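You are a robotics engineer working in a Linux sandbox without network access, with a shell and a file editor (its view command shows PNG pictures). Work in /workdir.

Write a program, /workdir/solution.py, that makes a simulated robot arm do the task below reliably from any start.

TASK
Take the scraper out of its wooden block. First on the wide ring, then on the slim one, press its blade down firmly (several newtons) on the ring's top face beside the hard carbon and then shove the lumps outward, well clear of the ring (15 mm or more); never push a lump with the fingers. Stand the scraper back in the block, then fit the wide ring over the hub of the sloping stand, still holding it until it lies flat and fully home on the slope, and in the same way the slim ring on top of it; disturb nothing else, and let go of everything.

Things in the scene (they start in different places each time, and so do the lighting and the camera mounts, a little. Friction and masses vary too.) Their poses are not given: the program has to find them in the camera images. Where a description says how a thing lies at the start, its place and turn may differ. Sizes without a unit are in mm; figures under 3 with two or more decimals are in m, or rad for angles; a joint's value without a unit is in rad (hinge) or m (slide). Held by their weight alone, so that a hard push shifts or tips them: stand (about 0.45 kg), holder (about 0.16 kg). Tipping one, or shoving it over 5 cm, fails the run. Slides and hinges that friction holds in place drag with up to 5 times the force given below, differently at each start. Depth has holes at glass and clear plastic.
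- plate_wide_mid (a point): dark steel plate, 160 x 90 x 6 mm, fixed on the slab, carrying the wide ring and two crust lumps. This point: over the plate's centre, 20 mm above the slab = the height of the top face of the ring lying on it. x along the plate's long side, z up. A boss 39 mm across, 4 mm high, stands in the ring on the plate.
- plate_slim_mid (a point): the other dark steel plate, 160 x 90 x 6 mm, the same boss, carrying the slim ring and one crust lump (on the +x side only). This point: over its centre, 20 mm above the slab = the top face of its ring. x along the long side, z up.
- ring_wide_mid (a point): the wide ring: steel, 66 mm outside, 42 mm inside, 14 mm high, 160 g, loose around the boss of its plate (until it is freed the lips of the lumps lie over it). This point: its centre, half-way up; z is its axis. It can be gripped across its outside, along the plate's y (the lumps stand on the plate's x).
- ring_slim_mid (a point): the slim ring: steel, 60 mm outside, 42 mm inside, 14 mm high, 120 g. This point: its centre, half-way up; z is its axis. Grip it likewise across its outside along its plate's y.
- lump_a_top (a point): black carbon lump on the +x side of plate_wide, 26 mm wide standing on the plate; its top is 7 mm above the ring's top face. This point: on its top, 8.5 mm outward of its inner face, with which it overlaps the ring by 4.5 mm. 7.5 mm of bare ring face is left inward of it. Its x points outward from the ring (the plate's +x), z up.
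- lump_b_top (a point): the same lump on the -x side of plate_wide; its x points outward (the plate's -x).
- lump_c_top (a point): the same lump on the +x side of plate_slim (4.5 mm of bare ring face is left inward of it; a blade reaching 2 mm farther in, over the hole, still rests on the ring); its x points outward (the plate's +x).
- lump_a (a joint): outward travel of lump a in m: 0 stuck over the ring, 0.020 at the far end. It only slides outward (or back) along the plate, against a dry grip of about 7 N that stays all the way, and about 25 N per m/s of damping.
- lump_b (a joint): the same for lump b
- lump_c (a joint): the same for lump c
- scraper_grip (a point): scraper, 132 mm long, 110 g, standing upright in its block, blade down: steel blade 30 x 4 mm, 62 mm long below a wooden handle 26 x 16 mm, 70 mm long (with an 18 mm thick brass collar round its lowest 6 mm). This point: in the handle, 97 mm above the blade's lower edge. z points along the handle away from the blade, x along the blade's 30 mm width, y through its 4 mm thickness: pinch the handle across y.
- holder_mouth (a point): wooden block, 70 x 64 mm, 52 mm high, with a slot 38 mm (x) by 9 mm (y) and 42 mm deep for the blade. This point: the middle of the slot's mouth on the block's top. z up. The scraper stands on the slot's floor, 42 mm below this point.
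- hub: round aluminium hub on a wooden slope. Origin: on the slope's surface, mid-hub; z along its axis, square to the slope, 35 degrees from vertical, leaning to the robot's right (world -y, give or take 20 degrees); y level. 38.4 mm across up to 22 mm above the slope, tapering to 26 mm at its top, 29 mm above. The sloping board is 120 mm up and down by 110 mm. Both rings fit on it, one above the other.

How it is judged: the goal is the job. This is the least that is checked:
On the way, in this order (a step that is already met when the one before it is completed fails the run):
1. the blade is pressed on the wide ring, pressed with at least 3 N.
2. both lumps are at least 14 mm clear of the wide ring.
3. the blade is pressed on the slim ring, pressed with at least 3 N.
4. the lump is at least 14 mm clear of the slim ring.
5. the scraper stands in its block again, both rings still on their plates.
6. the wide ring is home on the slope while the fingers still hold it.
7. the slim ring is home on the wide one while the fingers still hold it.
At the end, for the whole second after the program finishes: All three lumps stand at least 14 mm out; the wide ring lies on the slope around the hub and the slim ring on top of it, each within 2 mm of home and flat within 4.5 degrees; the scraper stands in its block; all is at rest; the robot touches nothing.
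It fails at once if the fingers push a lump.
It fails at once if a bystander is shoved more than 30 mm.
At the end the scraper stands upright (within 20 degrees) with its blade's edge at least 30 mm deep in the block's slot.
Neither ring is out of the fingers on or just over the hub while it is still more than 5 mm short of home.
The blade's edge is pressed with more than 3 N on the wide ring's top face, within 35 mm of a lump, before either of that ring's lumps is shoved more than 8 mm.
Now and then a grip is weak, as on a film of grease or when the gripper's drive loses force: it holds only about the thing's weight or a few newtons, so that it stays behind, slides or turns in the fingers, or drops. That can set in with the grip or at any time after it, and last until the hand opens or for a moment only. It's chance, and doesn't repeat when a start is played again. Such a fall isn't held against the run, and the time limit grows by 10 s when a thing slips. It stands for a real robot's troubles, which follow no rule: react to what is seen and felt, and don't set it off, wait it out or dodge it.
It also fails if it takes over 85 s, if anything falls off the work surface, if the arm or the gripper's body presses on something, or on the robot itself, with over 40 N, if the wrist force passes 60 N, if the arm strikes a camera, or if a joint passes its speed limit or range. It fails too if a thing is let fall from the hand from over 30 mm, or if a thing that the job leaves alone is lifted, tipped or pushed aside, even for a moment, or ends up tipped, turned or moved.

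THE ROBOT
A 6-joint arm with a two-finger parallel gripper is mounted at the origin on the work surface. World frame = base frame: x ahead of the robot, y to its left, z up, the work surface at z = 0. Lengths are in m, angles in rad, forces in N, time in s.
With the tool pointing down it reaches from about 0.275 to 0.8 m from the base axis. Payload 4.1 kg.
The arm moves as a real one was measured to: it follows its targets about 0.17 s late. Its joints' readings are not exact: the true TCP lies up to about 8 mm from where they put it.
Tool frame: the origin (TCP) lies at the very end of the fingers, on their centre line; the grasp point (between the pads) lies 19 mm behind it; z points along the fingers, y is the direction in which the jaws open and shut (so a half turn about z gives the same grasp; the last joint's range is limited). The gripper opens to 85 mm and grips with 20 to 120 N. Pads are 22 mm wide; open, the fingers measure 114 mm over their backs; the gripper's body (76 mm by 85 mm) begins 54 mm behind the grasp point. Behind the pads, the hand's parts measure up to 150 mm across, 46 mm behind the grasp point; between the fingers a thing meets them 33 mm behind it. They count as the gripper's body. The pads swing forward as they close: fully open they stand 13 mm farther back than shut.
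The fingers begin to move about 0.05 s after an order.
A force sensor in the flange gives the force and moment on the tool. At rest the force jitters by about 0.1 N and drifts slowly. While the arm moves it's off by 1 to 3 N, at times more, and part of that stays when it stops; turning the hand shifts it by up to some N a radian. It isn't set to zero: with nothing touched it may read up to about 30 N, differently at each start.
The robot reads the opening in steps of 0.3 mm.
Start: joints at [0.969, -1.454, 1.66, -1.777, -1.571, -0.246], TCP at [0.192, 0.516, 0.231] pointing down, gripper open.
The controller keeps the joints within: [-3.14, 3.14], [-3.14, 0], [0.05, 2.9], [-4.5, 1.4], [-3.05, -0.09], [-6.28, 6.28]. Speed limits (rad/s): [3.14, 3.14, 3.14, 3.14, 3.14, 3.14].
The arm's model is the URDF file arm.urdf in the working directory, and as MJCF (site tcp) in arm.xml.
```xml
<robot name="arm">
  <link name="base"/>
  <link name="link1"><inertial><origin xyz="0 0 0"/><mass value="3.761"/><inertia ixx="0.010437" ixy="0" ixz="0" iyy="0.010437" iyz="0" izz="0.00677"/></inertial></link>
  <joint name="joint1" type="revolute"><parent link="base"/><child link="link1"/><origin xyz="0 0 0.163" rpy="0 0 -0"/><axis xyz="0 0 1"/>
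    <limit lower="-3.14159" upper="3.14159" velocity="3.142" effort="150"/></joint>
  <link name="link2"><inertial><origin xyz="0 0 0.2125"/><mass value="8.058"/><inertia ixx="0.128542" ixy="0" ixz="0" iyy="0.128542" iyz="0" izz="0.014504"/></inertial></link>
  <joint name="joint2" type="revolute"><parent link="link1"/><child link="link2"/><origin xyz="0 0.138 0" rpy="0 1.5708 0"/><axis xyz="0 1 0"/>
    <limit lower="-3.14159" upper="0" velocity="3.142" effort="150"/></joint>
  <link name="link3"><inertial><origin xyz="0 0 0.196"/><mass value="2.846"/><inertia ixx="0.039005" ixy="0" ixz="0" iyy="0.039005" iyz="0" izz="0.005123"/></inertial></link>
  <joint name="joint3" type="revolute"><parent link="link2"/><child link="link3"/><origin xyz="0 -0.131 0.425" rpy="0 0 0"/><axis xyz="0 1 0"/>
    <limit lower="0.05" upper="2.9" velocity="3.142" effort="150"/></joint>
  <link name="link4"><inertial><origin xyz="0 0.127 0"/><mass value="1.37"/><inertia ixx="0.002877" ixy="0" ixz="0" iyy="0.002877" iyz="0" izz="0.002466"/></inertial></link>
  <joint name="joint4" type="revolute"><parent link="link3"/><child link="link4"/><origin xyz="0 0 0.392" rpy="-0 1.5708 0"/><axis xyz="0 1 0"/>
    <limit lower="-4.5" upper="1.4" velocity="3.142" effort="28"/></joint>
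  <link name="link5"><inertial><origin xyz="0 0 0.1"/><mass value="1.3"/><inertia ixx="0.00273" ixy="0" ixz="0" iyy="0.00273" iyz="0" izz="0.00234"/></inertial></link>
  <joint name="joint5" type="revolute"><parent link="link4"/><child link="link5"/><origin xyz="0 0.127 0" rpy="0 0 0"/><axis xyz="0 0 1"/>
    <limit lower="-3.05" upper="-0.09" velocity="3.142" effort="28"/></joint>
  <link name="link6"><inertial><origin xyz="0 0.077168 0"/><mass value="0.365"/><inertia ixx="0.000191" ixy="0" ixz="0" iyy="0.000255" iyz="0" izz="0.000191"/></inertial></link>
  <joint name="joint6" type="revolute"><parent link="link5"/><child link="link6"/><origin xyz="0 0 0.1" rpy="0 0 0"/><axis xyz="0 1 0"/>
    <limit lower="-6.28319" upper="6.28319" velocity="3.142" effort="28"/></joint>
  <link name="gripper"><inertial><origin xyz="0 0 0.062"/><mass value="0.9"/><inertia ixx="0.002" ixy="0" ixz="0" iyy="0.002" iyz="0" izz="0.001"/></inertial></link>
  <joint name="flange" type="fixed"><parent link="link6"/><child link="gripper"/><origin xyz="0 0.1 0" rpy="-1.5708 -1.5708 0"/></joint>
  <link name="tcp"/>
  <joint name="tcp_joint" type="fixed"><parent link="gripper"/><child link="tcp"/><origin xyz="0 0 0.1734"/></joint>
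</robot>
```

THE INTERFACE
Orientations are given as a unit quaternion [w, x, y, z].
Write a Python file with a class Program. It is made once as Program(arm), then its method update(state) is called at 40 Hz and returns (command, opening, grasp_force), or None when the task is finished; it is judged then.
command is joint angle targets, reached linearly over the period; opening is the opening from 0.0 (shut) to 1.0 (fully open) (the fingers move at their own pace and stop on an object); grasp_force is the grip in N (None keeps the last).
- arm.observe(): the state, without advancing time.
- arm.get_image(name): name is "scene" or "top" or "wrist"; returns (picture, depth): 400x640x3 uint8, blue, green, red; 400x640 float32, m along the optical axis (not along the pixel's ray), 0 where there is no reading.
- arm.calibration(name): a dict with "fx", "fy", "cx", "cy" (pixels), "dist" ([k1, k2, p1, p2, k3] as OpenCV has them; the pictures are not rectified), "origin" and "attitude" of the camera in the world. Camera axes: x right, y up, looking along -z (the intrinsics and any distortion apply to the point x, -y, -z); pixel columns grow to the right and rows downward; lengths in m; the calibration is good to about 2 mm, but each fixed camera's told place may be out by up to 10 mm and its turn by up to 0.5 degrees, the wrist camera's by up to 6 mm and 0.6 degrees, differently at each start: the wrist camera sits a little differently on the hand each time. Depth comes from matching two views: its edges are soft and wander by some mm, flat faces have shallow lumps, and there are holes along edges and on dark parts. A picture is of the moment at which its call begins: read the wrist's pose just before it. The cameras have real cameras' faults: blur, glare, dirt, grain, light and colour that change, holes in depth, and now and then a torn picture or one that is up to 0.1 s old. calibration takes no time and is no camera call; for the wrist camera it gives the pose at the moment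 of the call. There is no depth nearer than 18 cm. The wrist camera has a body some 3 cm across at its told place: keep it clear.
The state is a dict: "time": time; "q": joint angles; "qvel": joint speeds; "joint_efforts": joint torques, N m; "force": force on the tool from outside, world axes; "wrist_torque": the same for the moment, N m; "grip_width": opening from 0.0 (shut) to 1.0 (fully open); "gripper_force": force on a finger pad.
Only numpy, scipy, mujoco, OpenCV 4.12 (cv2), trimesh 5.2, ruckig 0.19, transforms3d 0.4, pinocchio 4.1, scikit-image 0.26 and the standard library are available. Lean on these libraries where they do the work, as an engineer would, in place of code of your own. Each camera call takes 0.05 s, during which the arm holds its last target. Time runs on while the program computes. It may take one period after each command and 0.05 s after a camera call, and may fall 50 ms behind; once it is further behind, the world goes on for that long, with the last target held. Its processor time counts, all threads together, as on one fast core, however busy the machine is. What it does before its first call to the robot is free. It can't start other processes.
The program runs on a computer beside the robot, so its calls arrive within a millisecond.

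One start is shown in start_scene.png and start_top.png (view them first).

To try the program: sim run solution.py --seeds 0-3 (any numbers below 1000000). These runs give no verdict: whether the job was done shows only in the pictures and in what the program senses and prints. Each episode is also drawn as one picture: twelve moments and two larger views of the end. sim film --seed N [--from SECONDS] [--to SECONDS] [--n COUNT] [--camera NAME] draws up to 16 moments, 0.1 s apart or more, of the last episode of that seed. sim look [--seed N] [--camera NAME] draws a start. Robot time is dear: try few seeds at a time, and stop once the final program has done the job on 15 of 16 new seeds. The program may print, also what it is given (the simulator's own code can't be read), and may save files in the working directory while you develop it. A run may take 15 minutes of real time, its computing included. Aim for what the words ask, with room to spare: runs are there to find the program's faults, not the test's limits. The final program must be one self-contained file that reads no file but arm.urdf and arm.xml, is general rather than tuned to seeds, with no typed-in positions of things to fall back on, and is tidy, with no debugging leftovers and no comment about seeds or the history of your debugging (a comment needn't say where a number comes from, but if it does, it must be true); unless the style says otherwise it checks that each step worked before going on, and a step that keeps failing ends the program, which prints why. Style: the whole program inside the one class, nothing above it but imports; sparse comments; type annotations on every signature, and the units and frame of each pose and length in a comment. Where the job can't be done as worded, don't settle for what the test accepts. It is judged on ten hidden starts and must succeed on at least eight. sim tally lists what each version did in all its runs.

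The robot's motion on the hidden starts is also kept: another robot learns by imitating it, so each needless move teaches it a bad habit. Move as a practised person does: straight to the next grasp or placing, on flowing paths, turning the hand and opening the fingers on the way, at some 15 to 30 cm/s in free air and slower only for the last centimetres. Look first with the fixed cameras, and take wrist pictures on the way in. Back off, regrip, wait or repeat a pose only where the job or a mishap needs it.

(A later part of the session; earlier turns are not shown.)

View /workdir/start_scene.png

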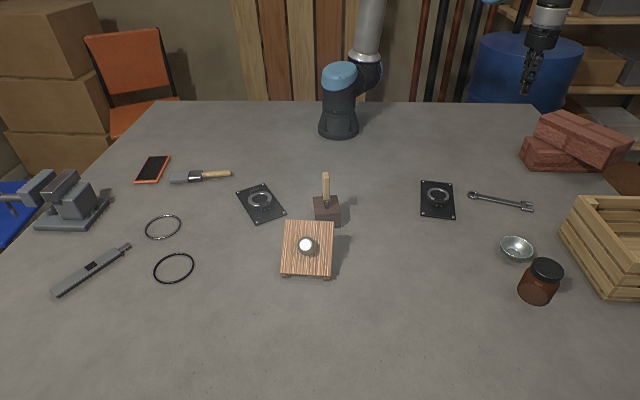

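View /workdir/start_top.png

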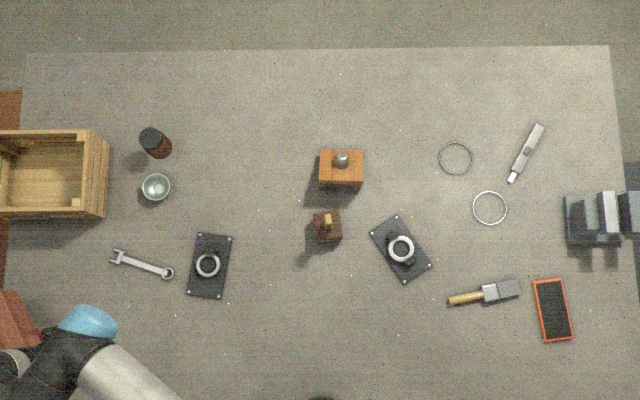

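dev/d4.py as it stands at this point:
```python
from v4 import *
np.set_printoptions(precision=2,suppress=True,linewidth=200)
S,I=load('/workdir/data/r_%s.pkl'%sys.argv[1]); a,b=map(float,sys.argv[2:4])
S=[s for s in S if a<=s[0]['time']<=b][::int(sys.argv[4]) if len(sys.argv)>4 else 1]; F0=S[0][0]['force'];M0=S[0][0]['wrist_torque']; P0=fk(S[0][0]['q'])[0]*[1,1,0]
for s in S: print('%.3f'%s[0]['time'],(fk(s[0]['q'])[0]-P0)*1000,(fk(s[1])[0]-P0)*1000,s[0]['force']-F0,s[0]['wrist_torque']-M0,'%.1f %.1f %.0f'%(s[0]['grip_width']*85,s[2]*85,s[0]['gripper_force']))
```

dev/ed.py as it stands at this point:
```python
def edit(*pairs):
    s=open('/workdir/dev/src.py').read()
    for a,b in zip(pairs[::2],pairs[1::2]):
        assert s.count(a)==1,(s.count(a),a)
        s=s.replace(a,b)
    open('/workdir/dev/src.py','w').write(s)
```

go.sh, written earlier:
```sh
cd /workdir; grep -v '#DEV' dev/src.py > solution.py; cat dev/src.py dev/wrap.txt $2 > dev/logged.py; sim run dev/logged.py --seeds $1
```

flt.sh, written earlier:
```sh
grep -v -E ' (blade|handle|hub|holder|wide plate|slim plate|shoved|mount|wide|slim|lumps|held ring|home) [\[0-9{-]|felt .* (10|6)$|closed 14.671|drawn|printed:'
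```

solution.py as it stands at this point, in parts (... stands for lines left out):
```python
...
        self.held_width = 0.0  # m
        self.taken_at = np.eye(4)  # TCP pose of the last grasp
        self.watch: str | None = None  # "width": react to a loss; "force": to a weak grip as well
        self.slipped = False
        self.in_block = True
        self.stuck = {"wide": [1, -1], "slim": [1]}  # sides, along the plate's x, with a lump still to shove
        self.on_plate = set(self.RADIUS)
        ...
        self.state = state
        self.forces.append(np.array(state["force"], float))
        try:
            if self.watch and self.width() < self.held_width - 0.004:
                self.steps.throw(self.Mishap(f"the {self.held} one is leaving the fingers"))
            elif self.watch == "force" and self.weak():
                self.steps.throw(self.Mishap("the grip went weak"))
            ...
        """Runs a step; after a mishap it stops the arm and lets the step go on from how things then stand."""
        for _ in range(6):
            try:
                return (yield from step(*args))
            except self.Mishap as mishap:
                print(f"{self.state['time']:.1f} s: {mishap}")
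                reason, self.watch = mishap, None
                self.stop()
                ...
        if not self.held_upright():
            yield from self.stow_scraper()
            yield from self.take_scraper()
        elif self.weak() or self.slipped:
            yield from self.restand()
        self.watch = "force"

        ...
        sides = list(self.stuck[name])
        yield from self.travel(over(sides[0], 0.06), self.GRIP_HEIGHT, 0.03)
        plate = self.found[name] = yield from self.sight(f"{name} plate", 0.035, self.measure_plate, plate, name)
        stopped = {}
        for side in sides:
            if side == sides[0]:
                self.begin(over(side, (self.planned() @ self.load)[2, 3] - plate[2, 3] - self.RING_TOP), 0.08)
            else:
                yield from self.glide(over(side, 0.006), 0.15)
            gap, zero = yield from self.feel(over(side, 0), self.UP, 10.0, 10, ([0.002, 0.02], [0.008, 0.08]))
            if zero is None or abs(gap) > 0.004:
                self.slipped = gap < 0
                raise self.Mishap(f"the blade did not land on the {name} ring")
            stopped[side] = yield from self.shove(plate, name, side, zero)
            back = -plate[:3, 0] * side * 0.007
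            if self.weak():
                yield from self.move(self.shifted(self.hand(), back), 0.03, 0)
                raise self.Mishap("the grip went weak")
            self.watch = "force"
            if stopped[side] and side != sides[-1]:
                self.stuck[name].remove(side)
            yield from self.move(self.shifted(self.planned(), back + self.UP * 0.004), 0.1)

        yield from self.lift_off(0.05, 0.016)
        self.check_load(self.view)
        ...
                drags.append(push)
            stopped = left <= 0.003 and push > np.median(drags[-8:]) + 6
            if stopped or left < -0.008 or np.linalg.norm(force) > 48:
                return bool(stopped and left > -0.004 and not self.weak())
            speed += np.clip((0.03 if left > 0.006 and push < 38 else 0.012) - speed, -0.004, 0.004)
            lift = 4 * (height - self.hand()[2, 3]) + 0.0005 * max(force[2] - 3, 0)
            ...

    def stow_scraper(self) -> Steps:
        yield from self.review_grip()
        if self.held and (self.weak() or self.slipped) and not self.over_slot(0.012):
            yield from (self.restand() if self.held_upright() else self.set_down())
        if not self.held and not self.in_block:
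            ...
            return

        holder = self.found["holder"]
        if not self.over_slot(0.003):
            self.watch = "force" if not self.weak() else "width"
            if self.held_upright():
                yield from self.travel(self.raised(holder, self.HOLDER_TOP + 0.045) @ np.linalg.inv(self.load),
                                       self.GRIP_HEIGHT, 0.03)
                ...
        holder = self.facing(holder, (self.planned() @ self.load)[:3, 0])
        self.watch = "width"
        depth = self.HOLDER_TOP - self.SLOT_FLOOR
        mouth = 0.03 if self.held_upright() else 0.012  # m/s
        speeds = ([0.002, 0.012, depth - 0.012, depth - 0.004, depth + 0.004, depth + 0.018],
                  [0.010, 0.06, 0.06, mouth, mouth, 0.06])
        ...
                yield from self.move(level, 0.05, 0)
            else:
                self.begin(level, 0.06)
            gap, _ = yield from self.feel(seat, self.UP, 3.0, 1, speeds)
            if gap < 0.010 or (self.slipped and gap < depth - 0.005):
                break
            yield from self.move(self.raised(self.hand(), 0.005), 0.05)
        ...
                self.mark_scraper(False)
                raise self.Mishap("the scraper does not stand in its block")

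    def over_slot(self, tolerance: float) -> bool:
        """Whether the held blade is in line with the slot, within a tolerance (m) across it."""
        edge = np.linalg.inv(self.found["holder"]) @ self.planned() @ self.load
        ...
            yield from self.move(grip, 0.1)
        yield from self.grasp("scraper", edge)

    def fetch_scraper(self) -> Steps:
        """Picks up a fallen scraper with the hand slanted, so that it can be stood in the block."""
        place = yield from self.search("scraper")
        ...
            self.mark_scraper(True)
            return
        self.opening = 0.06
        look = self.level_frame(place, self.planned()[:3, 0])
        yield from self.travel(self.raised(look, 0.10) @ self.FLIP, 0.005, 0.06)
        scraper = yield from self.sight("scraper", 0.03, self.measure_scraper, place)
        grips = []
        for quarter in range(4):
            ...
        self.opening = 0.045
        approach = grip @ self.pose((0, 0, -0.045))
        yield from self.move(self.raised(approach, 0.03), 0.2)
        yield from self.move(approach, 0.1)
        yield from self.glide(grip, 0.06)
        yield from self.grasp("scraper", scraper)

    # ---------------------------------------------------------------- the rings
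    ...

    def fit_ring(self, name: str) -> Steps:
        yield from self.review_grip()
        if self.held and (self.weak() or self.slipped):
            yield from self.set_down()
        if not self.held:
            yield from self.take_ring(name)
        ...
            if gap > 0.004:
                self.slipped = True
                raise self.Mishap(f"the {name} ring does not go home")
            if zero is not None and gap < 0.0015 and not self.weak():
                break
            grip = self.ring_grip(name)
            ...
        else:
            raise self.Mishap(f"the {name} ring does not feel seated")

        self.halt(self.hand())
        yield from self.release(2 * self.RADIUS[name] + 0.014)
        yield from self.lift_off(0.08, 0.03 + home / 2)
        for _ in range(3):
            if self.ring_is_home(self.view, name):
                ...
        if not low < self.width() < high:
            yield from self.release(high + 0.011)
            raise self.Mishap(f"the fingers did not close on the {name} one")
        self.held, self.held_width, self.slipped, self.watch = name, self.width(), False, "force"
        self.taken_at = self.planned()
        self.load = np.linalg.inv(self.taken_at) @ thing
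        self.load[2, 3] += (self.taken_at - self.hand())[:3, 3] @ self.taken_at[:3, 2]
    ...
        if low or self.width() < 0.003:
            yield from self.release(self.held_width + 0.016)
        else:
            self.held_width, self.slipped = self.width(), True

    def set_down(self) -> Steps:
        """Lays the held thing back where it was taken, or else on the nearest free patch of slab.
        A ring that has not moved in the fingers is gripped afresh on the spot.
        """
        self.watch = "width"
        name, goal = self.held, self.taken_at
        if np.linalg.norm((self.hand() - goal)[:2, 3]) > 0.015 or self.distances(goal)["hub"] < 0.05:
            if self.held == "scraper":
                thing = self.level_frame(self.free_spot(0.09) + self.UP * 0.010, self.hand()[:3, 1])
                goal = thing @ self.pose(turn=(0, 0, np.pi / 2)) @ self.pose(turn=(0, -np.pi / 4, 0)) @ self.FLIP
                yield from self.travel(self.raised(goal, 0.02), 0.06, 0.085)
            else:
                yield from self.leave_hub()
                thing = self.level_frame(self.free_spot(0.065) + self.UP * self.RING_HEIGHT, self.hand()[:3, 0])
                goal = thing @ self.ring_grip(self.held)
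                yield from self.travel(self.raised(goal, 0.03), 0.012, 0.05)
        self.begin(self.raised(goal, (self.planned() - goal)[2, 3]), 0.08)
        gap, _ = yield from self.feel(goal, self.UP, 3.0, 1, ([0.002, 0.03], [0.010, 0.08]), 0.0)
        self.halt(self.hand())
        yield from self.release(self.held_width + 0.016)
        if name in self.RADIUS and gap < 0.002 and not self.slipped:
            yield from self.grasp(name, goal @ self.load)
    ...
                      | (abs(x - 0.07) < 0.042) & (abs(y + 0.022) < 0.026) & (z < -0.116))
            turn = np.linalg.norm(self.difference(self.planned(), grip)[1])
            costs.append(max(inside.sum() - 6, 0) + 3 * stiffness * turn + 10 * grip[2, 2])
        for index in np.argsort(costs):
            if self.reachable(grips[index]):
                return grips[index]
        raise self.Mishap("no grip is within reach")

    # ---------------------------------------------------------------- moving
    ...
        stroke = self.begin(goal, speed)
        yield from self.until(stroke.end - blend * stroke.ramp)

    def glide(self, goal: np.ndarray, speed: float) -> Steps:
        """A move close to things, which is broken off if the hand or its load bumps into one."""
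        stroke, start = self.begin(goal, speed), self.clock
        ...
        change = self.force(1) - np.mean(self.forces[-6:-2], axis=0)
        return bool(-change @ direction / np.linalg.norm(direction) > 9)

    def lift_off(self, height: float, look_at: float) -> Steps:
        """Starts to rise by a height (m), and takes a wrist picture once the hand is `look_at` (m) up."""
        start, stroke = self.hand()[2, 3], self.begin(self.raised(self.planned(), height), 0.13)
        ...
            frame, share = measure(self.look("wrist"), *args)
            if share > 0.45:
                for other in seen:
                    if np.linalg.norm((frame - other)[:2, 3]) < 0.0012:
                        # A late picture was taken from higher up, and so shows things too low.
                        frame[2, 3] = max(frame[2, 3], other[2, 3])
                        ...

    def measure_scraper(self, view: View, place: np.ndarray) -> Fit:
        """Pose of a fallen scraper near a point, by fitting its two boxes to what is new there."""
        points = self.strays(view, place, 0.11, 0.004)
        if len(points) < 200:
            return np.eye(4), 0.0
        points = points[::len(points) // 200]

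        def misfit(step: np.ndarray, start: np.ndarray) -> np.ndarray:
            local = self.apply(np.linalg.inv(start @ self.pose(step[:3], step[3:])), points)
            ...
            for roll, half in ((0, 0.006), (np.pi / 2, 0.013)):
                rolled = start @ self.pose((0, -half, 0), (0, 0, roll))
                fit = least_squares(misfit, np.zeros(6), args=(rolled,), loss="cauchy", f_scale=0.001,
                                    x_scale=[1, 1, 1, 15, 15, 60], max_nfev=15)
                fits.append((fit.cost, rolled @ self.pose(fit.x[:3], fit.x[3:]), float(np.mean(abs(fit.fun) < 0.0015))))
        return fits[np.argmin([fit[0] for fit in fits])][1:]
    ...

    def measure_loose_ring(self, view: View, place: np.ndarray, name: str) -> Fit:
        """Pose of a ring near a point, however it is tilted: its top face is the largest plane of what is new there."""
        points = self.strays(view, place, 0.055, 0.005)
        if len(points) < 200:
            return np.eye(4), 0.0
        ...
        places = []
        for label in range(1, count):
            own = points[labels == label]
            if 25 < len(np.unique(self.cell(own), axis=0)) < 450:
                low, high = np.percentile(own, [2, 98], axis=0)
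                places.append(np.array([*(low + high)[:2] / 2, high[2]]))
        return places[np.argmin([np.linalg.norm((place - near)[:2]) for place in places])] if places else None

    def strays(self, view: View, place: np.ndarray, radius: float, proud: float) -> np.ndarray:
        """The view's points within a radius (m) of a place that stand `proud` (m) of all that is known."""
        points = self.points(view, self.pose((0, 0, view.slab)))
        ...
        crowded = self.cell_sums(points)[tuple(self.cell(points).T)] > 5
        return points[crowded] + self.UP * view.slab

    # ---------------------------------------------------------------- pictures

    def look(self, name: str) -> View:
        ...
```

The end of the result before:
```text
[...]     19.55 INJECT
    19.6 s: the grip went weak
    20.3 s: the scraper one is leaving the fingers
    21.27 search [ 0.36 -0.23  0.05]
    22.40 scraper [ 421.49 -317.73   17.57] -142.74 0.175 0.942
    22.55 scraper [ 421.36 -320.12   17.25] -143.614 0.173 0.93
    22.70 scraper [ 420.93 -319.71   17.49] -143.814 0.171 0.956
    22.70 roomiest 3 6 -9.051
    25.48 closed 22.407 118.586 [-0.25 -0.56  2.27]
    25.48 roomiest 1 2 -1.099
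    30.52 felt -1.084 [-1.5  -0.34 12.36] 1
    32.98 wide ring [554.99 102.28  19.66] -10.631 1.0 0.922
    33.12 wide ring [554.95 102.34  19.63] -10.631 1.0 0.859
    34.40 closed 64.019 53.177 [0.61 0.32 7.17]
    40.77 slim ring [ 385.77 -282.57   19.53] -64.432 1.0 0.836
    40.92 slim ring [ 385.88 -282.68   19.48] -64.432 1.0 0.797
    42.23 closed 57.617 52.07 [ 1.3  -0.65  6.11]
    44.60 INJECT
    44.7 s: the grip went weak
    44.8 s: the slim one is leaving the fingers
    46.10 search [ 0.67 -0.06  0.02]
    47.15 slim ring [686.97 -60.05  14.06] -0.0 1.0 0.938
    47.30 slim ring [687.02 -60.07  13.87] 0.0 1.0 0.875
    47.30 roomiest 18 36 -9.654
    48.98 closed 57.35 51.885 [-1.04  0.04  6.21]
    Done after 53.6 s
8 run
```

```bash
cd /workdir/dev; awk '/^seed 10: /,/^seed 11: /' log.txt | sed -n 12,50p; awk '/^seed 5: /,/^seed 6: /' log.txt | tail -5; awk '/^seed 7: /,/^seed 8: /' log.txt | tail -8;  python3 d4.py 04759 7.1 8.2 2; python3 d4.py 88520 19.9 21 2; sim film --seed 4 --from 13.8 --to 20 --n 8 --camera wrist; sim film --seed 7 --from 19.8 --to 20.8 --n 8 --camera wrist; sim film --seed 10 --from 9.2 --to 14.4 --n 16 --camera wrist
```

```text
    3.27 holder [550.31  79.24  -0.99] 6.322 1.0 0.816
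    3.27 handle 643
    4.72 closed 14.671 116.722 [-0.69 -0.87  3.61]
    6.72 wide plate [454.65 186.86  -0.98] 4.982 1.0 0.852
    6.87 wide plate [454.52 186.81  -0.95] 5.165 1.0 0.861
    6.87 blade [ 0.23 -0.   -0.24] 0.795 0.874
    8.47 felt -0.194 [-1.39 -0.35 10.09] 10
    9.37 INJECT
    9.92 shoved -2.695 19.83 12.962
    10.5 s: bumped into something
    10.59 felt 18.866 [15.25  6.09  8.92] 1
    11.47 closed 14.671 113.053 [11.3   1.09 -0.39]
    12.29 wide plate [454.25 187.    -1.06] 5.246 1.0 0.67
    12.44 wide plate [454.18 187.1   -1.04] 5.084 1.0 0.657
    12.44 blade [-0.57  0.   -1.19] 0.632 0.963
    14.42 felt -5.039 [-0.63  0.09 -0.26] 0
    14.4 s: the blade did not land on the wide ring
    14.44 felt -5.234 [ 0.09 -0.15 -0.15] 0
    15.17 closed 14.671 116.827 [ 0.44 -0.76 -0.61]
    15.94 wide plate [454.22 187.07  -1.04] 5.039 1.0 0.648
    16.09 wide plate [454.48 186.98  -1.03] 5.36 1.0 0.657
    16.09 blade [-0.12  0.    9.63] 2.151 0.817
    16.1 s: the scraper one has moved in the fingers
    17.24 felt 13.13 [-16.89  -0.43  66.9 ] 1
    18.12 closed 14.671 116.612 [-1.03  0.23  5.8 ]
    19.14 wide plate [454.27 187.18  -1.04] 5.176 1.0 0.691
    19.29 wide plate [454.36 187.13  -1.02] 5.246 1.0 0.674
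    19.29 blade [-1.53 -0.   -1.46] 1.081 0.896
    21.27 felt -5.053 [-0.17 -0.16 -0.21] 0
    21.3 s: the blade did not land on the wide ring
    21.29 felt -5.243 [0.13 0.04 0.15] 0
    22.04 closed 14.671 116.763 [ 0.31 -0.28  0.72]
    22.82 wide plate [454.31 186.96  -1.05] 5.038 1.0 0.648
    22.97 wide plate [454.37 187.22  -1.03] 5.242 1.0 0.652
    22.97 blade [ 0.75 -0.    7.2 ] 2.323 0.853
    23.0 s: the scraper one has moved in the fingers
    24.27 felt 7.505 [-11.27  -0.9   46.01] 1
    25.14 closed 14.671 116.661 [-1.45  0.25  5.92]
    26.17 wide plate [454.44 187.02  -1.05] 5.313 1.0 0.7
    7.04 blade [ 0.3   0.   -0.36] 0.705 0.931
    7.14 INJECT
    7.2 s: the grip went weak
    8.14 felt 27.166 [-6.81  4.12 78.87] 1
seed 6: ran (50.1 s, 0.3 s of it while the program computed)
    17.02 felt -0.084 [-1.04 -0.25  9.04] 10
    18.30 shoved 0.129 19.637 12.545
    18.77 blade [-0.38  0.    1.7 ] -0.515 0.873
    18.77 lumps {1: np.float64(16.2)} {1: True}
    19.93 INJECT
    20.0 s: the grip went weak
    20.2 s: the scraper one is leaving the fingers
seed 8: ran (64.83 s, 0.28 s of it while the program computed)
7.117 [  0.     0.   160.01] [  0.41  -0.1  153.29] [0. 0. 0.] [0. 0. 0.] 14.7 0.0 117
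7.167 [ -0.    -0.05 158.43] [  2.05   0.37 149.29] [-0.42  0.84  0.82] [ 0.    0.02 -0.01] 14.7 0.0 117
7.217 [  0.23  -0.06 156.54] [  0.23  -0.06 156.54] [0.21 0.14 1.85] [-0.01  0.04  0.  ] 17.1 0.0 0
7.317 [  0.79   0.29 153.35] [  0.23   0.12 156.54] [0.35 1.01 0.61] [ 0.04  0.   -0.  ] 18.1 0.0 0
7.367 [  0.67   0.13 154.31] [  0.26   1.32 156.54] [ 1.44 -0.09 -2.98] [-0.13 -0.18  0.01] 15.7 0.0 3
7.417 [  0.51   0.14 155.16] [  0.33   4.24 156.53] [0.31 0.19 0.28] [-0.02 -0.04  0.  ] 13.1 0.0 119
7.467 [  0.43   0.61 155.72] [  0.44   9.29 156.52] [ 0.75 -0.17  0.04] [-0.05  0.   -0.01] 13.1 0.0 118
7.517 [  0.37   1.82 156.05] [  0.61  16.56 156.5 ] [0.55 0.22 0.14] [-0.09 -0.02 -0.01] 13.1 0.0 118
7.567 [  0.31   4.5  156.14] [  0.83  25.82 156.44] [ 0.45 -0.82  0.07] [-0.14 -0.02  0.01] 13.1 0.0 118
7.617 [  0.42   8.8  156.24] [  1.08  36.53 155.64] [ 0.33 -1.93 -0.46] [-0.15 -0.    0.  ] 13.1 0.0 118
7.667 [  0.6   14.95 156.26] [  1.35  47.82 153.2 ] [-0.75 -0.47 -0.17] [-0.14  0.01  0.  ] 13.1 0.0 118
7.717 [  0.86  22.82 156.  ] [  1.63  58.63 148.7 ] [ 0.9  -0.29  0.35] [-0.1   0.02 -0.01] 13.1 0.0 118
7.767 [  1.2   32.03 155.03] [  1.89  68.07 142.26] [1.65 0.79 0.78] [-0.03 -0.02 -0.  ] 13.1 0.0 119
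7.817 [  1.57  41.94 152.84] [  2.12  75.55 134.53] [-0.01  0.17 -0.1 ] [ 0.04 -0.03  0.  ] 13.1 0.0 119
7.867 [  1.91  51.81 149.11] [  2.3   80.83 126.55] [0.72 0.07 0.77] [ 0.09  0.   -0.  ] 13.1 0.0 119
7.917 [  2.21  60.91 143.87] [  2.42  83.94 119.29] [2.7  1.01 0.29] [0.14 0.02 0.  ] 13.1 0.0 119
7.967 [  2.4   68.69 137.49] [  2.49  85.28 113.67] [2.06 2.38 0.57] [ 0.19 -0.03 -0.  ] 13.1 0.0 119
8.017 [  2.5   74.8  130.64] [  2.52  85.52 109.81] [ 1.87  3.24 -0.25] [ 0.2  -0.01 -0.  ] 13.1 0.0 119
8.067 [  2.51  79.16 124.09] [  2.55  85.5  106.69] [ 1.73  1.42 -0.1 ] [ 0.18  0.01 -0.  ] 13.1 0.0 119
8.117 [  2.52  81.91 118.44] [  2.47  85.56 118.23] [-7.56  8.75 80.1 ] [ 1.41  2.16 -0.05] 13.1 0.0 133
19.900 [  0.     0.   185.49] [-26.15 -37.76 185.13] [0. 0. 0.] [0. 0. 0.] 14.7 0.0 120
19.950 [ -7.41 -11.01 185.44] [-31.5  -45.73 185.1 ] [-1.22 -1.67  0.5 ] [-0.02  0.01  0.01] 14.7 0.0 120
20.000 [-14.44 -21.47 185.39] [-33.72 -49.05 185.09] [-0.83 -1.45  0.21] [-0.07  0.04 -0.  ] 17.1 0.0 0
20.100 [-25.91 -38.32 185.32] [-33.6  -48.87 185.09] [-2.62 -1.71  0.89] [-0.27  0.14  0.  ] 18.1 0.0 0
20.150 [-29.19 -42.97 185.29] [-32.82 -47.76 185.04] [-0.79  0.09  1.47] [-0.19  0.06 -0.  ] 18.1 0.0 0
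20.200 [-30.97 -45.63 185.35] [-30.94 -45.09 184.32] [ 0.83 -0.39  6.59] [ 0.08 -0.28  0.  ] 13.1 0.0 62
20.250 [-31.48 -46.75 185.63] [-31.26 -46.4  185.6 ] [ 1.   -0.55  6.68] [ 0.2  -0.32 -0.01] 10.1 0.0 118
20.300 [-31.43 -46.74 185.63] [-31.26 -46.4  185.6 ] [ 0.99 -0.31  6.98] [ 0.22 -0.31 -0.  ] 10.1 0.0 118
20.400 [-31.22 -46.48 185.73] [-31.13 -46.23 185.64] [ 0.78 -0.47  3.3 ] [ 0.22 -0.25 -0.01] 9.9 0.0 118
20.450 [-31.17 -46.43 185.76] [-30.3 -45.1 185.8] [ 0.41 -0.89  3.  ] [ 0.19 -0.19 -0.01] 9.9 0.0 118
20.500 [-31.09 -46.33 185.78] [-28.34 -42.43 186.04] [ 0.15 -0.87  2.43] [ 0.14 -0.16 -0.01] 9.9 0.0 118
20.550 [-30.8  -45.85 185.8 ] [-25.07 -37.97 185.84] [-0.28 -1.53  1.21] [ 0.02 -0.05 -0.  ] 9.9 0.0 118
20.600 [-29.95 -44.66 185.81] [-20.57 -31.86 184.34] [-0.35 -2.46  0.34] [-0.16  0.11 -0.01] 9.9 0.0 118
20.650 [-28.22 -42.28 185.78] [-15.22 -24.62 181.12] [-0.87 -2.39  0.46] [-0.14  0.11 -0.  ] 9.9 0.0 118
20.700 [-25.29 -38.72 185.51] [ -9.65 -17.1  176.02] [-2.73 -4.01  9.92] [-0.64  0.52 -0.  ] 9.9 0.0 119
20.750 [-21.02 -34.15 184.88] [ -4.6  -10.31 169.28] [-3.55 -3.38 30.36] [-1.09  1.29 -0.01] 9.9 0.0 123
20.800 [-15.56 -28.66 183.61] [ -0.58  -4.94 161.51] [-2.75 -0.87 60.32] [-0.94  1.76 -0.04] 9.9 0.0 130
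picture: /workdir/dev/pics/part_0_4.png
picture: /workdir/dev/pics/part_1_7.png
picture: /workdir/dev/pics/part_2_10.png
```

View /workdir/dev/pics/part_0_4.png

View /workdir/dev/pics/part_1_7.png

View /workdir/dev/pics/part_2_10.png

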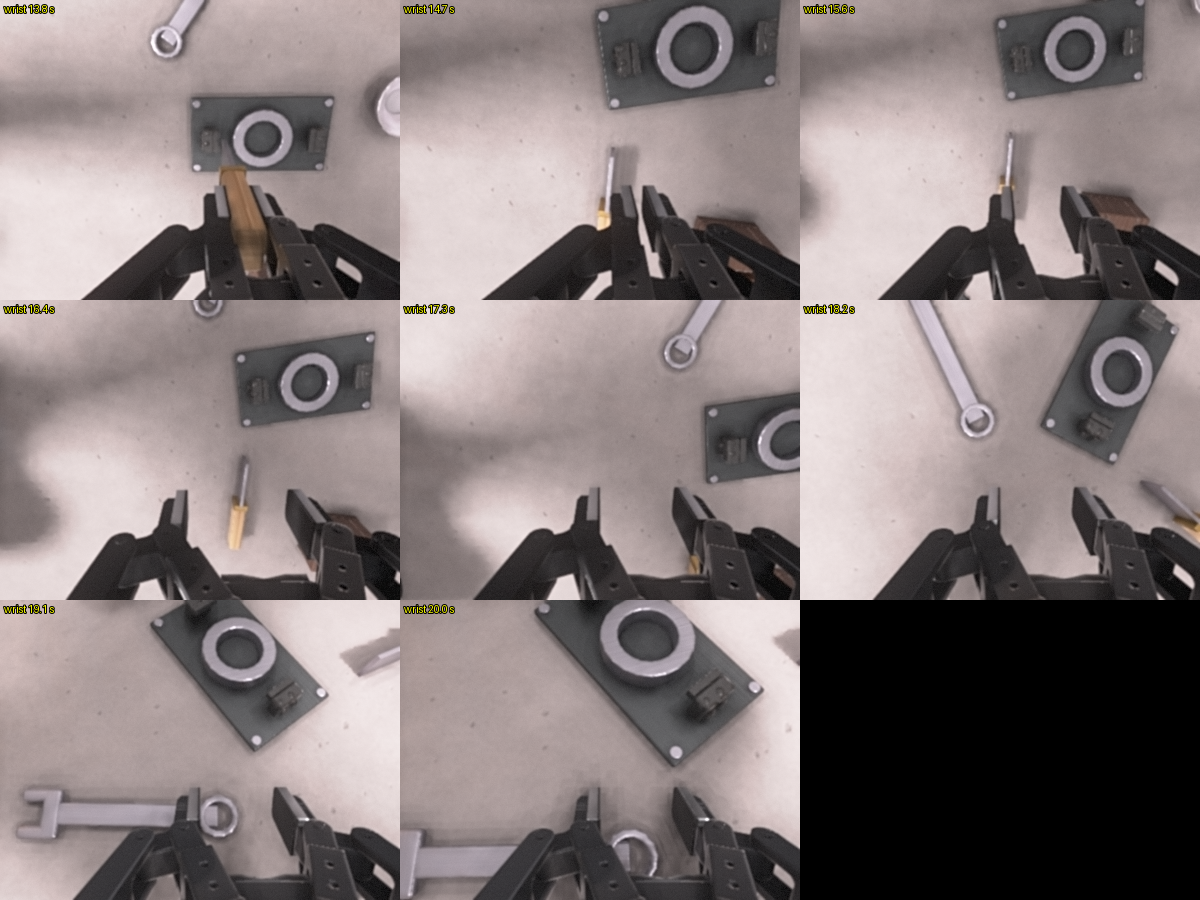

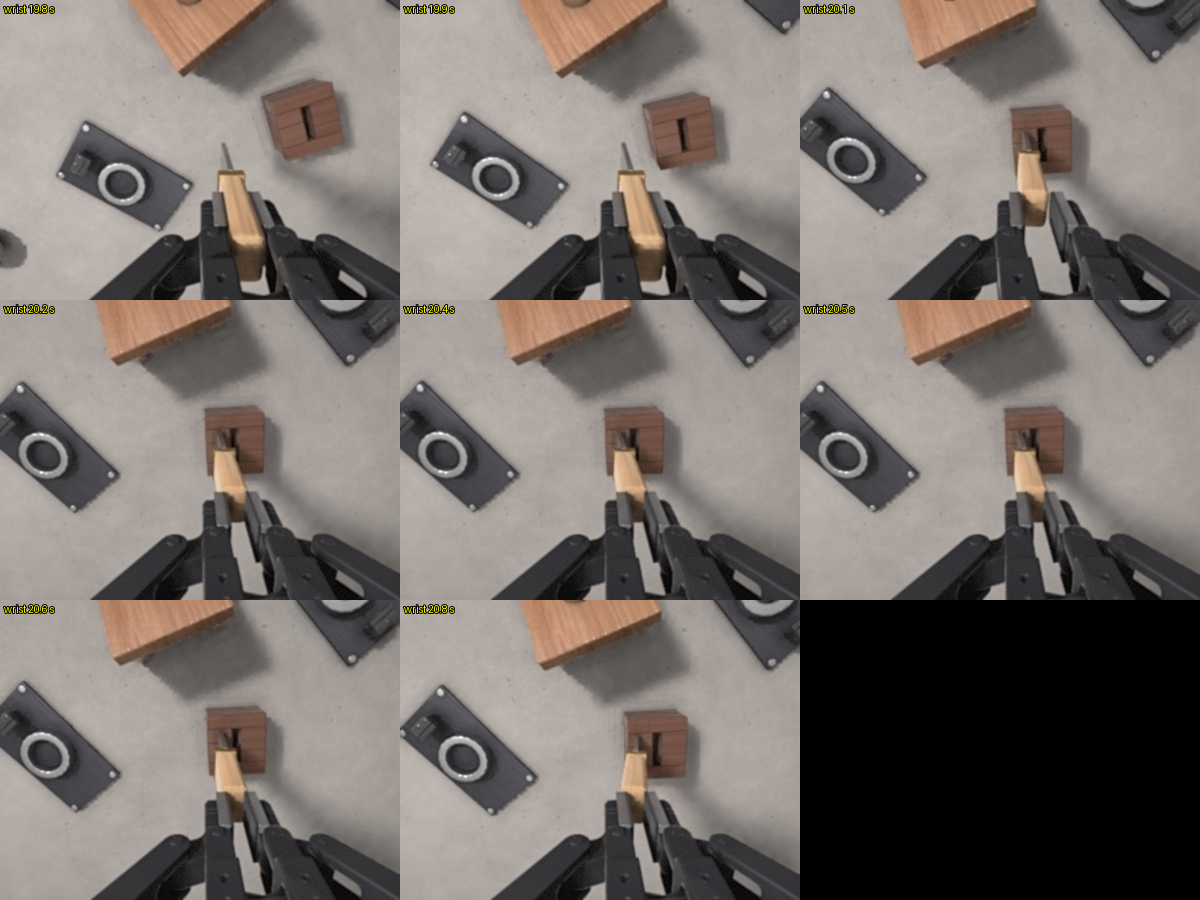

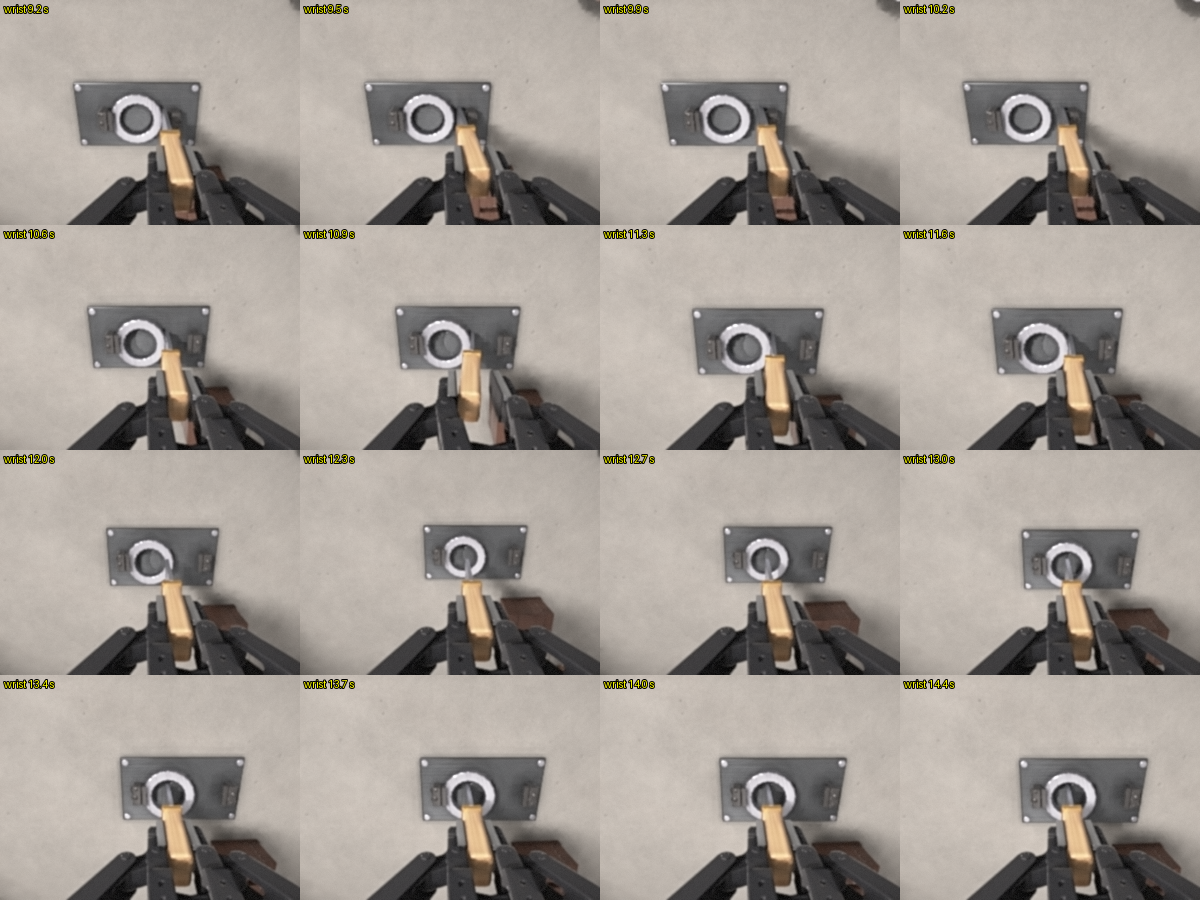

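```bash
cd /workdir/dev; python3 - <<'E'
from ed import edit
s=open('src.py').read()
def between(a,b): return s[s.index(a):s.index(b)]
edit(
'''        self.slipped = False
        self.in_block''','''        self.doubt = False  # the held thing may have moved in the fingers
        self.slipped = False  # it is known to have moved
        self.in_block''',
'''        try:
            if self.watch and''','''        self.doubt |= self.slipped or self.weak()
        try:
            if self.watch and''',
'''        elif self.weak() or self.slipped:
            yield from self.restand()''','''        elif self.doubt:
            yield from self.restand()''',
'''        stopped = {}
        for side in sides:
            if side == sides[0]:
                self.begin(over(side, (self.planned() @ self.load)[2, 3] - plate[2, 3] - self.RING_TOP), 0.08)
            else:
                yield from self.glide(over(side, 0.006), 0.15)
''','''        self.line_up(over(sides[0], 0))
        stopped = {}
        for side in sides:
''',
'''            if self.weak():
                yield from self.move(self.shifted(self.hand(), back), 0.03, 0)
                raise self.Mishap("the grip went weak")
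            self.watch = "force"
            if stopped[side] and side != sides[-1]:
                self.stuck[name].remove(side)
            yield from self.move(self.shifted(self.planned(), back + self.UP * 0.004), 0.1)
''','''            if self.doubt:
                yield from self.move(self.shifted(self.hand(), back), 0.03, 0)
                raise self.Mishap("the grip went weak during the shove")
            self.watch = "force"
            yield from self.move(self.shifted(self.planned(), back + self.UP * 0.004), 0.1)
            if side != sides[-1]:
                if stopped[side]:
                    self.stuck[name].remove(side)
                yield from self.glide(over(-side, 0.006), 0.15, zero)
''',
"left > -0.004 and not self.weak())","left > -0.004)",
'''        if self.held and (self.weak() or self.slipped) and not self.over_slot(0.012):''','''        if self.held and self.doubt and not self.over_slot():''',
'''        if not self.over_slot(0.003):
            self.watch = "force" if not self.weak() else "width"
''','''        if not self.over_slot():
            self.watch = "force"
''',
between('        mouth = 0.03 if','            gap, _ = yield from self.feel(seat'),
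'''        mouth = 0.025 if self.held_upright() else 0.012  # m/s
        free = 0.025 if self.doubt else 0.06
        speeds = ([0.003, 0.014, depth - 0.012, depth - 0.004, depth + 0.006, depth + 0.018],
                  [0.008, free, free, mouth, mouth, free])
        for aside in (0, 0.0035, -0.0035, 0.007, -0.007):
            seat = holder @ self.pose((0, aside, self.SLOT_FLOOR)) @ np.linalg.inv(self.load)
            stroke = self.line_up(seat)
            if aside:
                yield from self.until(stroke.end)
''',
"(self.slipped and gap < depth - 0.005)","(self.doubt and gap < depth - 0.005)",
between('    def over_slot','    def fetch_scraper'),
'''    def over_slot(self) -> bool:
        edge = np.linalg.inv(self.found["holder"]) @ self.planned() @ self.load  # holder frame
        return bool(abs(edge[0, 3]) < 0.005 and abs(edge[1, 3]) < 0.002 and abs(edge[0, 0]) > 0.997)

    def restand(self) -> Steps:
        """Stands the scraper on its edge between the fingers, and grips it afresh."""
        self.watch = "width"
        self.load[2, 3] = self.GRIP_HEIGHT
        slide = self.HANDLE_TOP - self.SLOT_FLOOR - self.GRIP_HEIGHT  # m it can have slid down, at most
        edge = self.planned() @ self.load
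        name = min(self.RADIUS, key=self.distances(edge).get)
        radius = self.RADIUS[name]
        x, y, z = abs(np.linalg.inv(self.found[name]) @ edge)[:3, 3]  # m, plate frame
        if self.over_slot():
            edge[2, 3] = self.found["holder"][2, 3] + self.SLOT_FLOOR
        elif y < 0.008 and x < (0.055 if z < 0.035 else radius - self.LIP - 0.003):
            support = self.BOSS_TOP if x < 0.012 else self.RING_TOP if x < radius + 0.002 else self.PLATE_TOP
            edge[2, 3] = self.found[name][2, 3] + support
        else:
            edge = self.level_frame(self.free_spot(0.04), edge[:3, 0])
            yield from self.travel(self.raised(edge, slide) @ np.linalg.inv(self.load), self.GRIP_HEIGHT + slide, 0.025)
        edge = self.level_frame(edge[:3, 3], edge[:3, 0])
        goal = edge @ np.linalg.inv(self.load)
        self.line_up(goal)
        speeds = ([0.002, 0.006, slide + 0.005, slide + 0.02], [0.012, 0.025, 0.025, 0.08])
        gap, _ = yield from self.feel(goal, self.UP, 3.0, 1, speeds, 0.0)
        yield from self.release(0.028)
        if gap > slide - 0.008:
            raise self.Mishap("the scraper hung by its very end")
        grip = self.raised(edge, self.GRIP_HEIGHT) @ self.FLIP
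        if np.linalg.norm((self.hand() - grip)[:3, 3]) > 0.002:
            yield from self.glide(grip, 0.05, self.force(2))
        yield from self.grasp("scraper", edge)

''',
'''        look = self.level_frame(place, self.planned()[:3, 0])
        yield from self.travel(self.raised(look, 0.10) @ self.FLIP, 0.005, 0.06)
''','''        behind = self.level_frame(place, self.planned()[:3, 0]) @ self.pose((-0.04, 0, 0.12))
        yield from self.travel(behind @ self.FLIP, 0.005, 0.06)
''',
'''        yield from self.move(approach, 0.1)
        yield from self.glide(grip, 0.06)
''','''        yield from self.move(approach, 0.1, 0)
        yield from self.glide(grip, 0.05, self.force(4))
''',
'''        if self.held and (self.weak() or self.slipped):
            yield from self.set_down()''','''        if self.held and self.doubt:
            yield from self.set_down()''',
"gap < 0.0015 and not self.weak():","gap < 0.0015 and not self.doubt:",
'''        self.held, self.held_width, self.slipped, self.watch = name, self.width(), False, "force"
''','''        self.held, self.held_width, self.watch = name, self.width(), "force"
        self.doubt = self.slipped = False
''',
'''            self.held_width, self.slipped = self.width(), True
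''','''            self.held_width, self.doubt, self.slipped = self.width(), True, True
''',
between('        name, goal = self.held, self.taken_at','        self.halt(self.hand())\n        yield from self.release(self.held_width + 0.016)\n        if name'),
'''        name, goal = self.held, self.taken_at
        hang = 0.10 if name == "scraper" else 0.025  # m it can reach below the TCP, at most
        if np.linalg.norm((self.hand() - goal)[:2, 3]) > 0.015 or self.distances(goal)["hub"] < 0.05:
            yield from self.leave_hub()
            if name == "scraper":
                spot = self.level_frame(self.free_spot(0.09), np.cross(self.UP, self.hand()[:3, 1]))
                goal = spot @ self.pose((0, 0, 0.010), (0, -np.pi / 4, 0)) @ self.FLIP
            else:
                spot = self.level_frame(self.free_spot(0.065), self.hand()[:3, 0])
                goal = self.raised(spot, self.RING_HEIGHT) @ self.ring_grip(name)
            yield from self.travel(self.raised(goal, hang + 0.015), hang, 0.06)
        self.line_up(goal)
        speeds = ([0.002, 0.012, hang, hang + 0.025], [0.010, 0.025, 0.03, 0.08])
        gap, _ = yield from self.feel(goal, self.UP, 3.0, 1, speeds, 0.0)
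''',
'''        for index in np.argsort(costs):
            if self.reachable(grips[index]):''','''        for index in np.argsort(costs):
            if costs[index] < 80 and self.reachable(grips[index]):''',
"no grip is within reach","there is no room for the hand",
between('    def glide(','    def lift_off'),
'''    def line_up(self, goal: np.ndarray) -> Stroke:
        """Starts to move straight above a TCP pose, and to turn like it."""
        return self.begin(self.raised(goal, (self.planned() - goal)[2, 3]), 0.08)

    def glide(self, goal: np.ndarray, speed: float, zero: np.ndarray) -> Steps:
        """A move close to things, broken off if something resists; zero is the force reading without load, N."""
        stroke = self.begin(goal, speed)
        while self.clock < stroke.end - 0.5 * stroke.ramp:
            yield
            if (zero - self.force(2)) @ stroke.shift > 5 * np.linalg.norm(stroke.shift):
                self.slipped = True
                raise self.Mishap("bumped into something")

''',
"if np.linalg.norm((frame - other)[:2, 3]) < 0.0012:","if np.linalg.norm((frame - other)[:2, 3]) < 0.0012 and frame[:3, 2] @ other[:3, 2] > 0.999:",
'''        points = self.strays(view, place, 0.11, 0.004)
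        if len(points) < 200:
            return np.eye(4), 0.0
        points = points[::len(points) // 200]
''','''        points = self.strays(view, place, 0.12)
        if len(points) < 300:
            return np.eye(4), 0.0
        points = points[::len(points) // 300]
''',
"max_nfev=15","max_nfev=20",
"self.strays(view, place, 0.055, 0.005)","self.strays(view, place, 0.06)",
'''            if 25 < len(np.unique(self.cell(own), axis=0)) < 450:
                low, high = np.percentile(own, [2, 98], axis=0)
                places.append(np.array([*(low + high)[:2] / 2, high[2]]))
''','''            low, high = np.percentile(own, [2, 98], axis=0)
            if high[2] > 0.011 and 15 < len(np.unique(self.cell(own), axis=0)) < 450:
                places.append(np.array([*(low + high)[:2] / 2, high[2]]))
''',
between('    def strays(','    # ---------------------------------------------------------------- pictures'),
'''    def strays(self, view: View, place: np.ndarray, radius: float) -> np.ndarray:
        """The view's points on the largest new thing within a radius (m) of a place."""
        points = self.points(view, self.pose((0, 0, view.slab)))
        points = points[(np.linalg.norm(points[:, :2] - place[:2], axis=1) < radius) & (points[:, 2] > 0.004)]
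        points = points[self.excess(points) > 0.004]
        crowded = (self.cell_sums(points) > 5).astype(np.uint8)
        cells = tuple(self.cell(points).T)
        labels = cv2.connectedComponents(cv2.dilate(crowded, np.ones((3, 3))))[1][cells] * crowded[cells]
        tall = np.bincount(labels[(points[:, 2] > 0.011) & (labels > 0)], minlength=2)
        return points[labels == (tall.argmax() if tall.max() > 100 else -1)] + self.UP * view.slab

''',
'''            try:
                return (yield from step(*args))
''','''            try:
                return (yield from step(*args))
''')
s=open('wrap.txt').read()
s=s.replace("_pk.dump(('i',st['time'],n,c,im,d,st),f);","f.tell()<9e7 and _pk.dump(('i',st['time'],n,c,im,(d.clip(0,6)*1e4+.5).astype(np.uint16),st),f);")
open('wrap.txt','w').write(s)
s=open('v4.py').read()
s=s.replace("            (S if","            if r[0]=='i' and r[5].dtype==np.uint16: r=r[:5]+(r[5].astype(np.float32)/1e4,)+r[6:]\n            (S if")
open('v4.py','w').write(s)
E
bash go.sh 4-5 dev/inj.txt > log.txt; bash go.sh 7 dev/inj.txt >> log.txt;  bash go.sh 10 dev/inj.txt >> log.txt; bash flt.sh < log.txt
```

```text
seed 4: ran (66.47 s, 0.27 s of it while the program computed)
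  peaks (forces smoothed over 0.04 s; joint_speed as a share of its limit): {'wrist_N': 24.31, 'joint_speed': 0.53}
    tag 94606
    plan [('scraper', 9.2, 0.6), ('wide', 2.1, 0.35)]
    13.94 INJECT
    14.0 s: the grip went weak
    14.7 s: the scraper one is leaving the fingers
    15.47 search [0.45 0.17 0.03]
    16.34 scraper [442.9  218.23  15.1 ] -92.725 -0.004 0.915
    16.49 scraper [443.35 217.95  15.  ] -175.343 -0.004 0.94
    16.49 roomiest 3 6 -8.129
    19.17 closed 12.004 118.934 [-0.18 -0.32  3.72]
    19.17 roomiest 1 2 0.471
    25.19 felt -1.359 [-0.73  0.26  4.16] 1
    40.04 felt -0.028 [-1.38  0.2   6.75] 1
    42.17 wide ring [482.36 308.17  20.14] 21.36 1.0 0.883
    42.32 wide ring [482.49 308.49  20.14] 21.36 1.0 0.891
    43.59 closed 64.019 53.182 [1.81 0.7  7.92]
    45.69 INJECT
    45.8 s: the grip went weak
    46.2 s: the wide one is leaving the fingers
    47.37 search [ 0.59 -0.06  0.02]
    48.34 wide ring [0. 0. 0.] 0.0 1.0 0.0
    48.49 wide ring [0. 0. 0.] 0.0 1.0 0.0
    48.64 wide ring [0. 0. 0.] 0.0 1.0 0.0
    48.79 wide ring [0. 0. 0.] 0.0 1.0 0.0
    48.94 wide ring [0. 0. 0.] 0.0 1.0 0.0
    49.09 wide ring [0. 0. 0.] 0.0 1.0 0.0
    49.24 wide ring [0. 0. 0.] 0.0 1.0 0.0
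    49.39 wide ring [0. 0. 0.] 0.0 1.0 0.0
    49.5 s: the wrist camera does not show the wide ring
    50.32 search [ 0.76 -0.09  0.02]
    51.54 wide ring [765.34 -93.7   14.67] 0.0 1.0 0.883
    51.69 wide ring [765.62 -93.63  14.81] 0.0 1.0 0.867
    51.69 roomiest 18 36 -9.658
    53.27 closed 62.685 54.062 [-1.44 -0.23  4.32]
    58.97 slim ring [ 442.79 -150.37   19.96] -37.873 1.0 0.938
    59.12 slim ring [ 442.92 -150.34   19.9 ] -37.873 1.0 0.875
    60.39 closed 56.817 52.07 [ 0.79 -0.46  5.29]
    Done after 65.2 s
seed 5: ran (53.17 s, 0.27 s of it while the program computed)
  peaks (forces smoothed over 0.04 s; joint_speed as a share of its limit): {'wrist_N': 24.34, 'joint_speed': 0.49}
    tag 04759
    plan [('scraper', 2.5, 0.1), ('slim', 1.2, 0.35)]
    7.12 INJECT
    7.2 s: the grip went weak
    9.47 felt 31.9 [-2.71  2.44 22.98] 1
    28.74 felt -0.121 [-2.9   0.53 10.02] 1
    31.34 wide ring [ 527.65 -296.12   20.47] -6.818 1.0 0.836
    31.49 wide ring [ 528.1  -296.09   20.58] -6.818 1.0 0.812
    32.77 closed 64.019 52.953 [-0.04 -0.7   7.97]
    39.87 slim ring [552.95 311.35  20.42] -43.98 1.0 0.734
    40.02 slim ring [552.7  311.25  20.46] -43.98 1.0 0.75
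    41.29 closed 57.617 51.709 [-0.04  0.48  7.  ]
    42.47 INJECT
    42.5 s: the grip went weak
    43.0 s: the slim one is leaving the fingers
    44.27 search [0.64 0.3  0.02]
    45.27 slim ring [637.98 300.76  18.75] -0.43 0.99 0.844
    45.42 slim ring [638.08 300.95  18.69] -0.416 0.99 0.82
    45.42 roomiest 18 36 -9.437
    47.12 closed 57.083 52.062 [-0.43  0.14  5.23]
    Done after 51.9 s
2 run
seed 7: ran (54.83 s, 0.25 s of it while the program computed)
  peaks (forces smoothed over 0.04 s; joint_speed as a share of its limit): {'wrist_N': 24.33, 'joint_speed': 0.63}
    tag 88520
    plan [('scraper', 15.0, 0.15), ('wide', 2.3, 0.35)]
    19.88 INJECT
    19.9 s: the grip went weak
    20.1 s: the scraper one is leaving the fingers
    21.88 felt 45.806 [-0.37 -0.19 22.02] 1
    22.0 s: the scraper hung by its very end
    22.65 search [0.47 0.01 0.13]
    23.55 scraper [468.88   7.91  -0.11] -34.263 1.0 0.917
    23.70 scraper [467.89   3.66  -0.19] -32.904 1.0 0.907
    23.85 scraper [469.11   6.33  -0.1 ] -34.899 1.0 0.917
    24.00 scraper [467.64   5.52  -0.33] -29.741 1.0 0.956
    24.15 scraper [468.77   6.4   -0.25] -34.565 1.0 0.954
    24.15 roomiest 18 24 -7.154
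    26.93 closed 12.004 118.448 [ 1.87 -0.74  5.46]
    26.93 roomiest 0 2 -6.71
    31.23 felt -0.052 [ 0.32 -0.18  8.43] 1
    33.25 wide ring [ 512.03 -235.62   20.15] 14.087 1.0 0.938
    33.40 wide ring [ 512.11 -235.67   20.14] 14.087 1.0 0.93
    34.67 closed 63.752 52.948 [ 1.55 -0.43  8.02]
    36.95 INJECT
    37.5 s: the wide one is leaving the fingers
    38.38 search [ 0.69 -0.06  0.02]
    39.42 wide ring [696.28 -65.63  14.48] -0.0 1.0 0.852
    39.58 wide ring [696.19 -65.56  14.47] 0.0 1.0 0.82
    39.58 roomiest 18 36 -9.656
    41.12 closed 64.019 53.073 [-0.49  0.32  6.56]
    47.17 slim ring [528.66 156.22  20.12] 9.842 1.0 0.922
    47.33 slim ring [528.43 156.13  20.07] 9.842 1.0 0.797
    48.60 closed 57.35 51.972 [ 1.74 -0.06  6.23]
    Done after 53.5 s
1 run
seed 10: ran (57.19 s, 0.27 s of it while the program computed)
  peaks (forces smoothed over 0.04 s; joint_speed as a share of its limit): {'wrist_N': 24.18, 'joint_speed': 0.69}
    tag 31916
    plan [('scraper', 4.6, 0.15), ('slim', 2.3, 0.1)]
    9.34 INJECT
    10.5 s: the grip went weak during the shove
    10.67 felt 13.235 [-3.81 -0.46 15.4 ] 1
    11.7 s: the grip went weak
    11.97 felt -0.134 [-0.08 -0.01  2.07] 0
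    29.69 felt -0.013 [-2.17  0.14  7.49] 1
    31.59 wide ring [455.91 185.77  19.18] 4.968 1.0 0.93
    31.74 wide ring [455.99 185.77  19.21] 4.968 1.0 0.938
    33.02 closed 63.752 53.234 [1.24 0.3  7.09]
    39.89 slim ring [ 527.89 -233.91   19.41] 5.562 1.0 0.961
    40.04 slim ring [ 527.89 -234.07   19.45] 5.562 1.0 0.961
    41.32 closed 57.35 51.934 [ 0.25 -0.51  6.45]
    43.62 INJECT
    43.7 s: the grip went weak
    43.8 s: the slim one is leaving the fingers
    45.14 search [ 0.77 -0.11  0.02]
    46.19 slim ring [780.08 -98.51  13.95] 0.0 1.0 0.914
    46.34 slim ring [780.14 -98.4   13.83] -0.0 1.0 0.891
    46.34 roomiest 33 36 -1.801
    49.79 closed 57.884 51.926 [-0.67 -0.27  6.45]
    Done after 55.9 s
1 run
```

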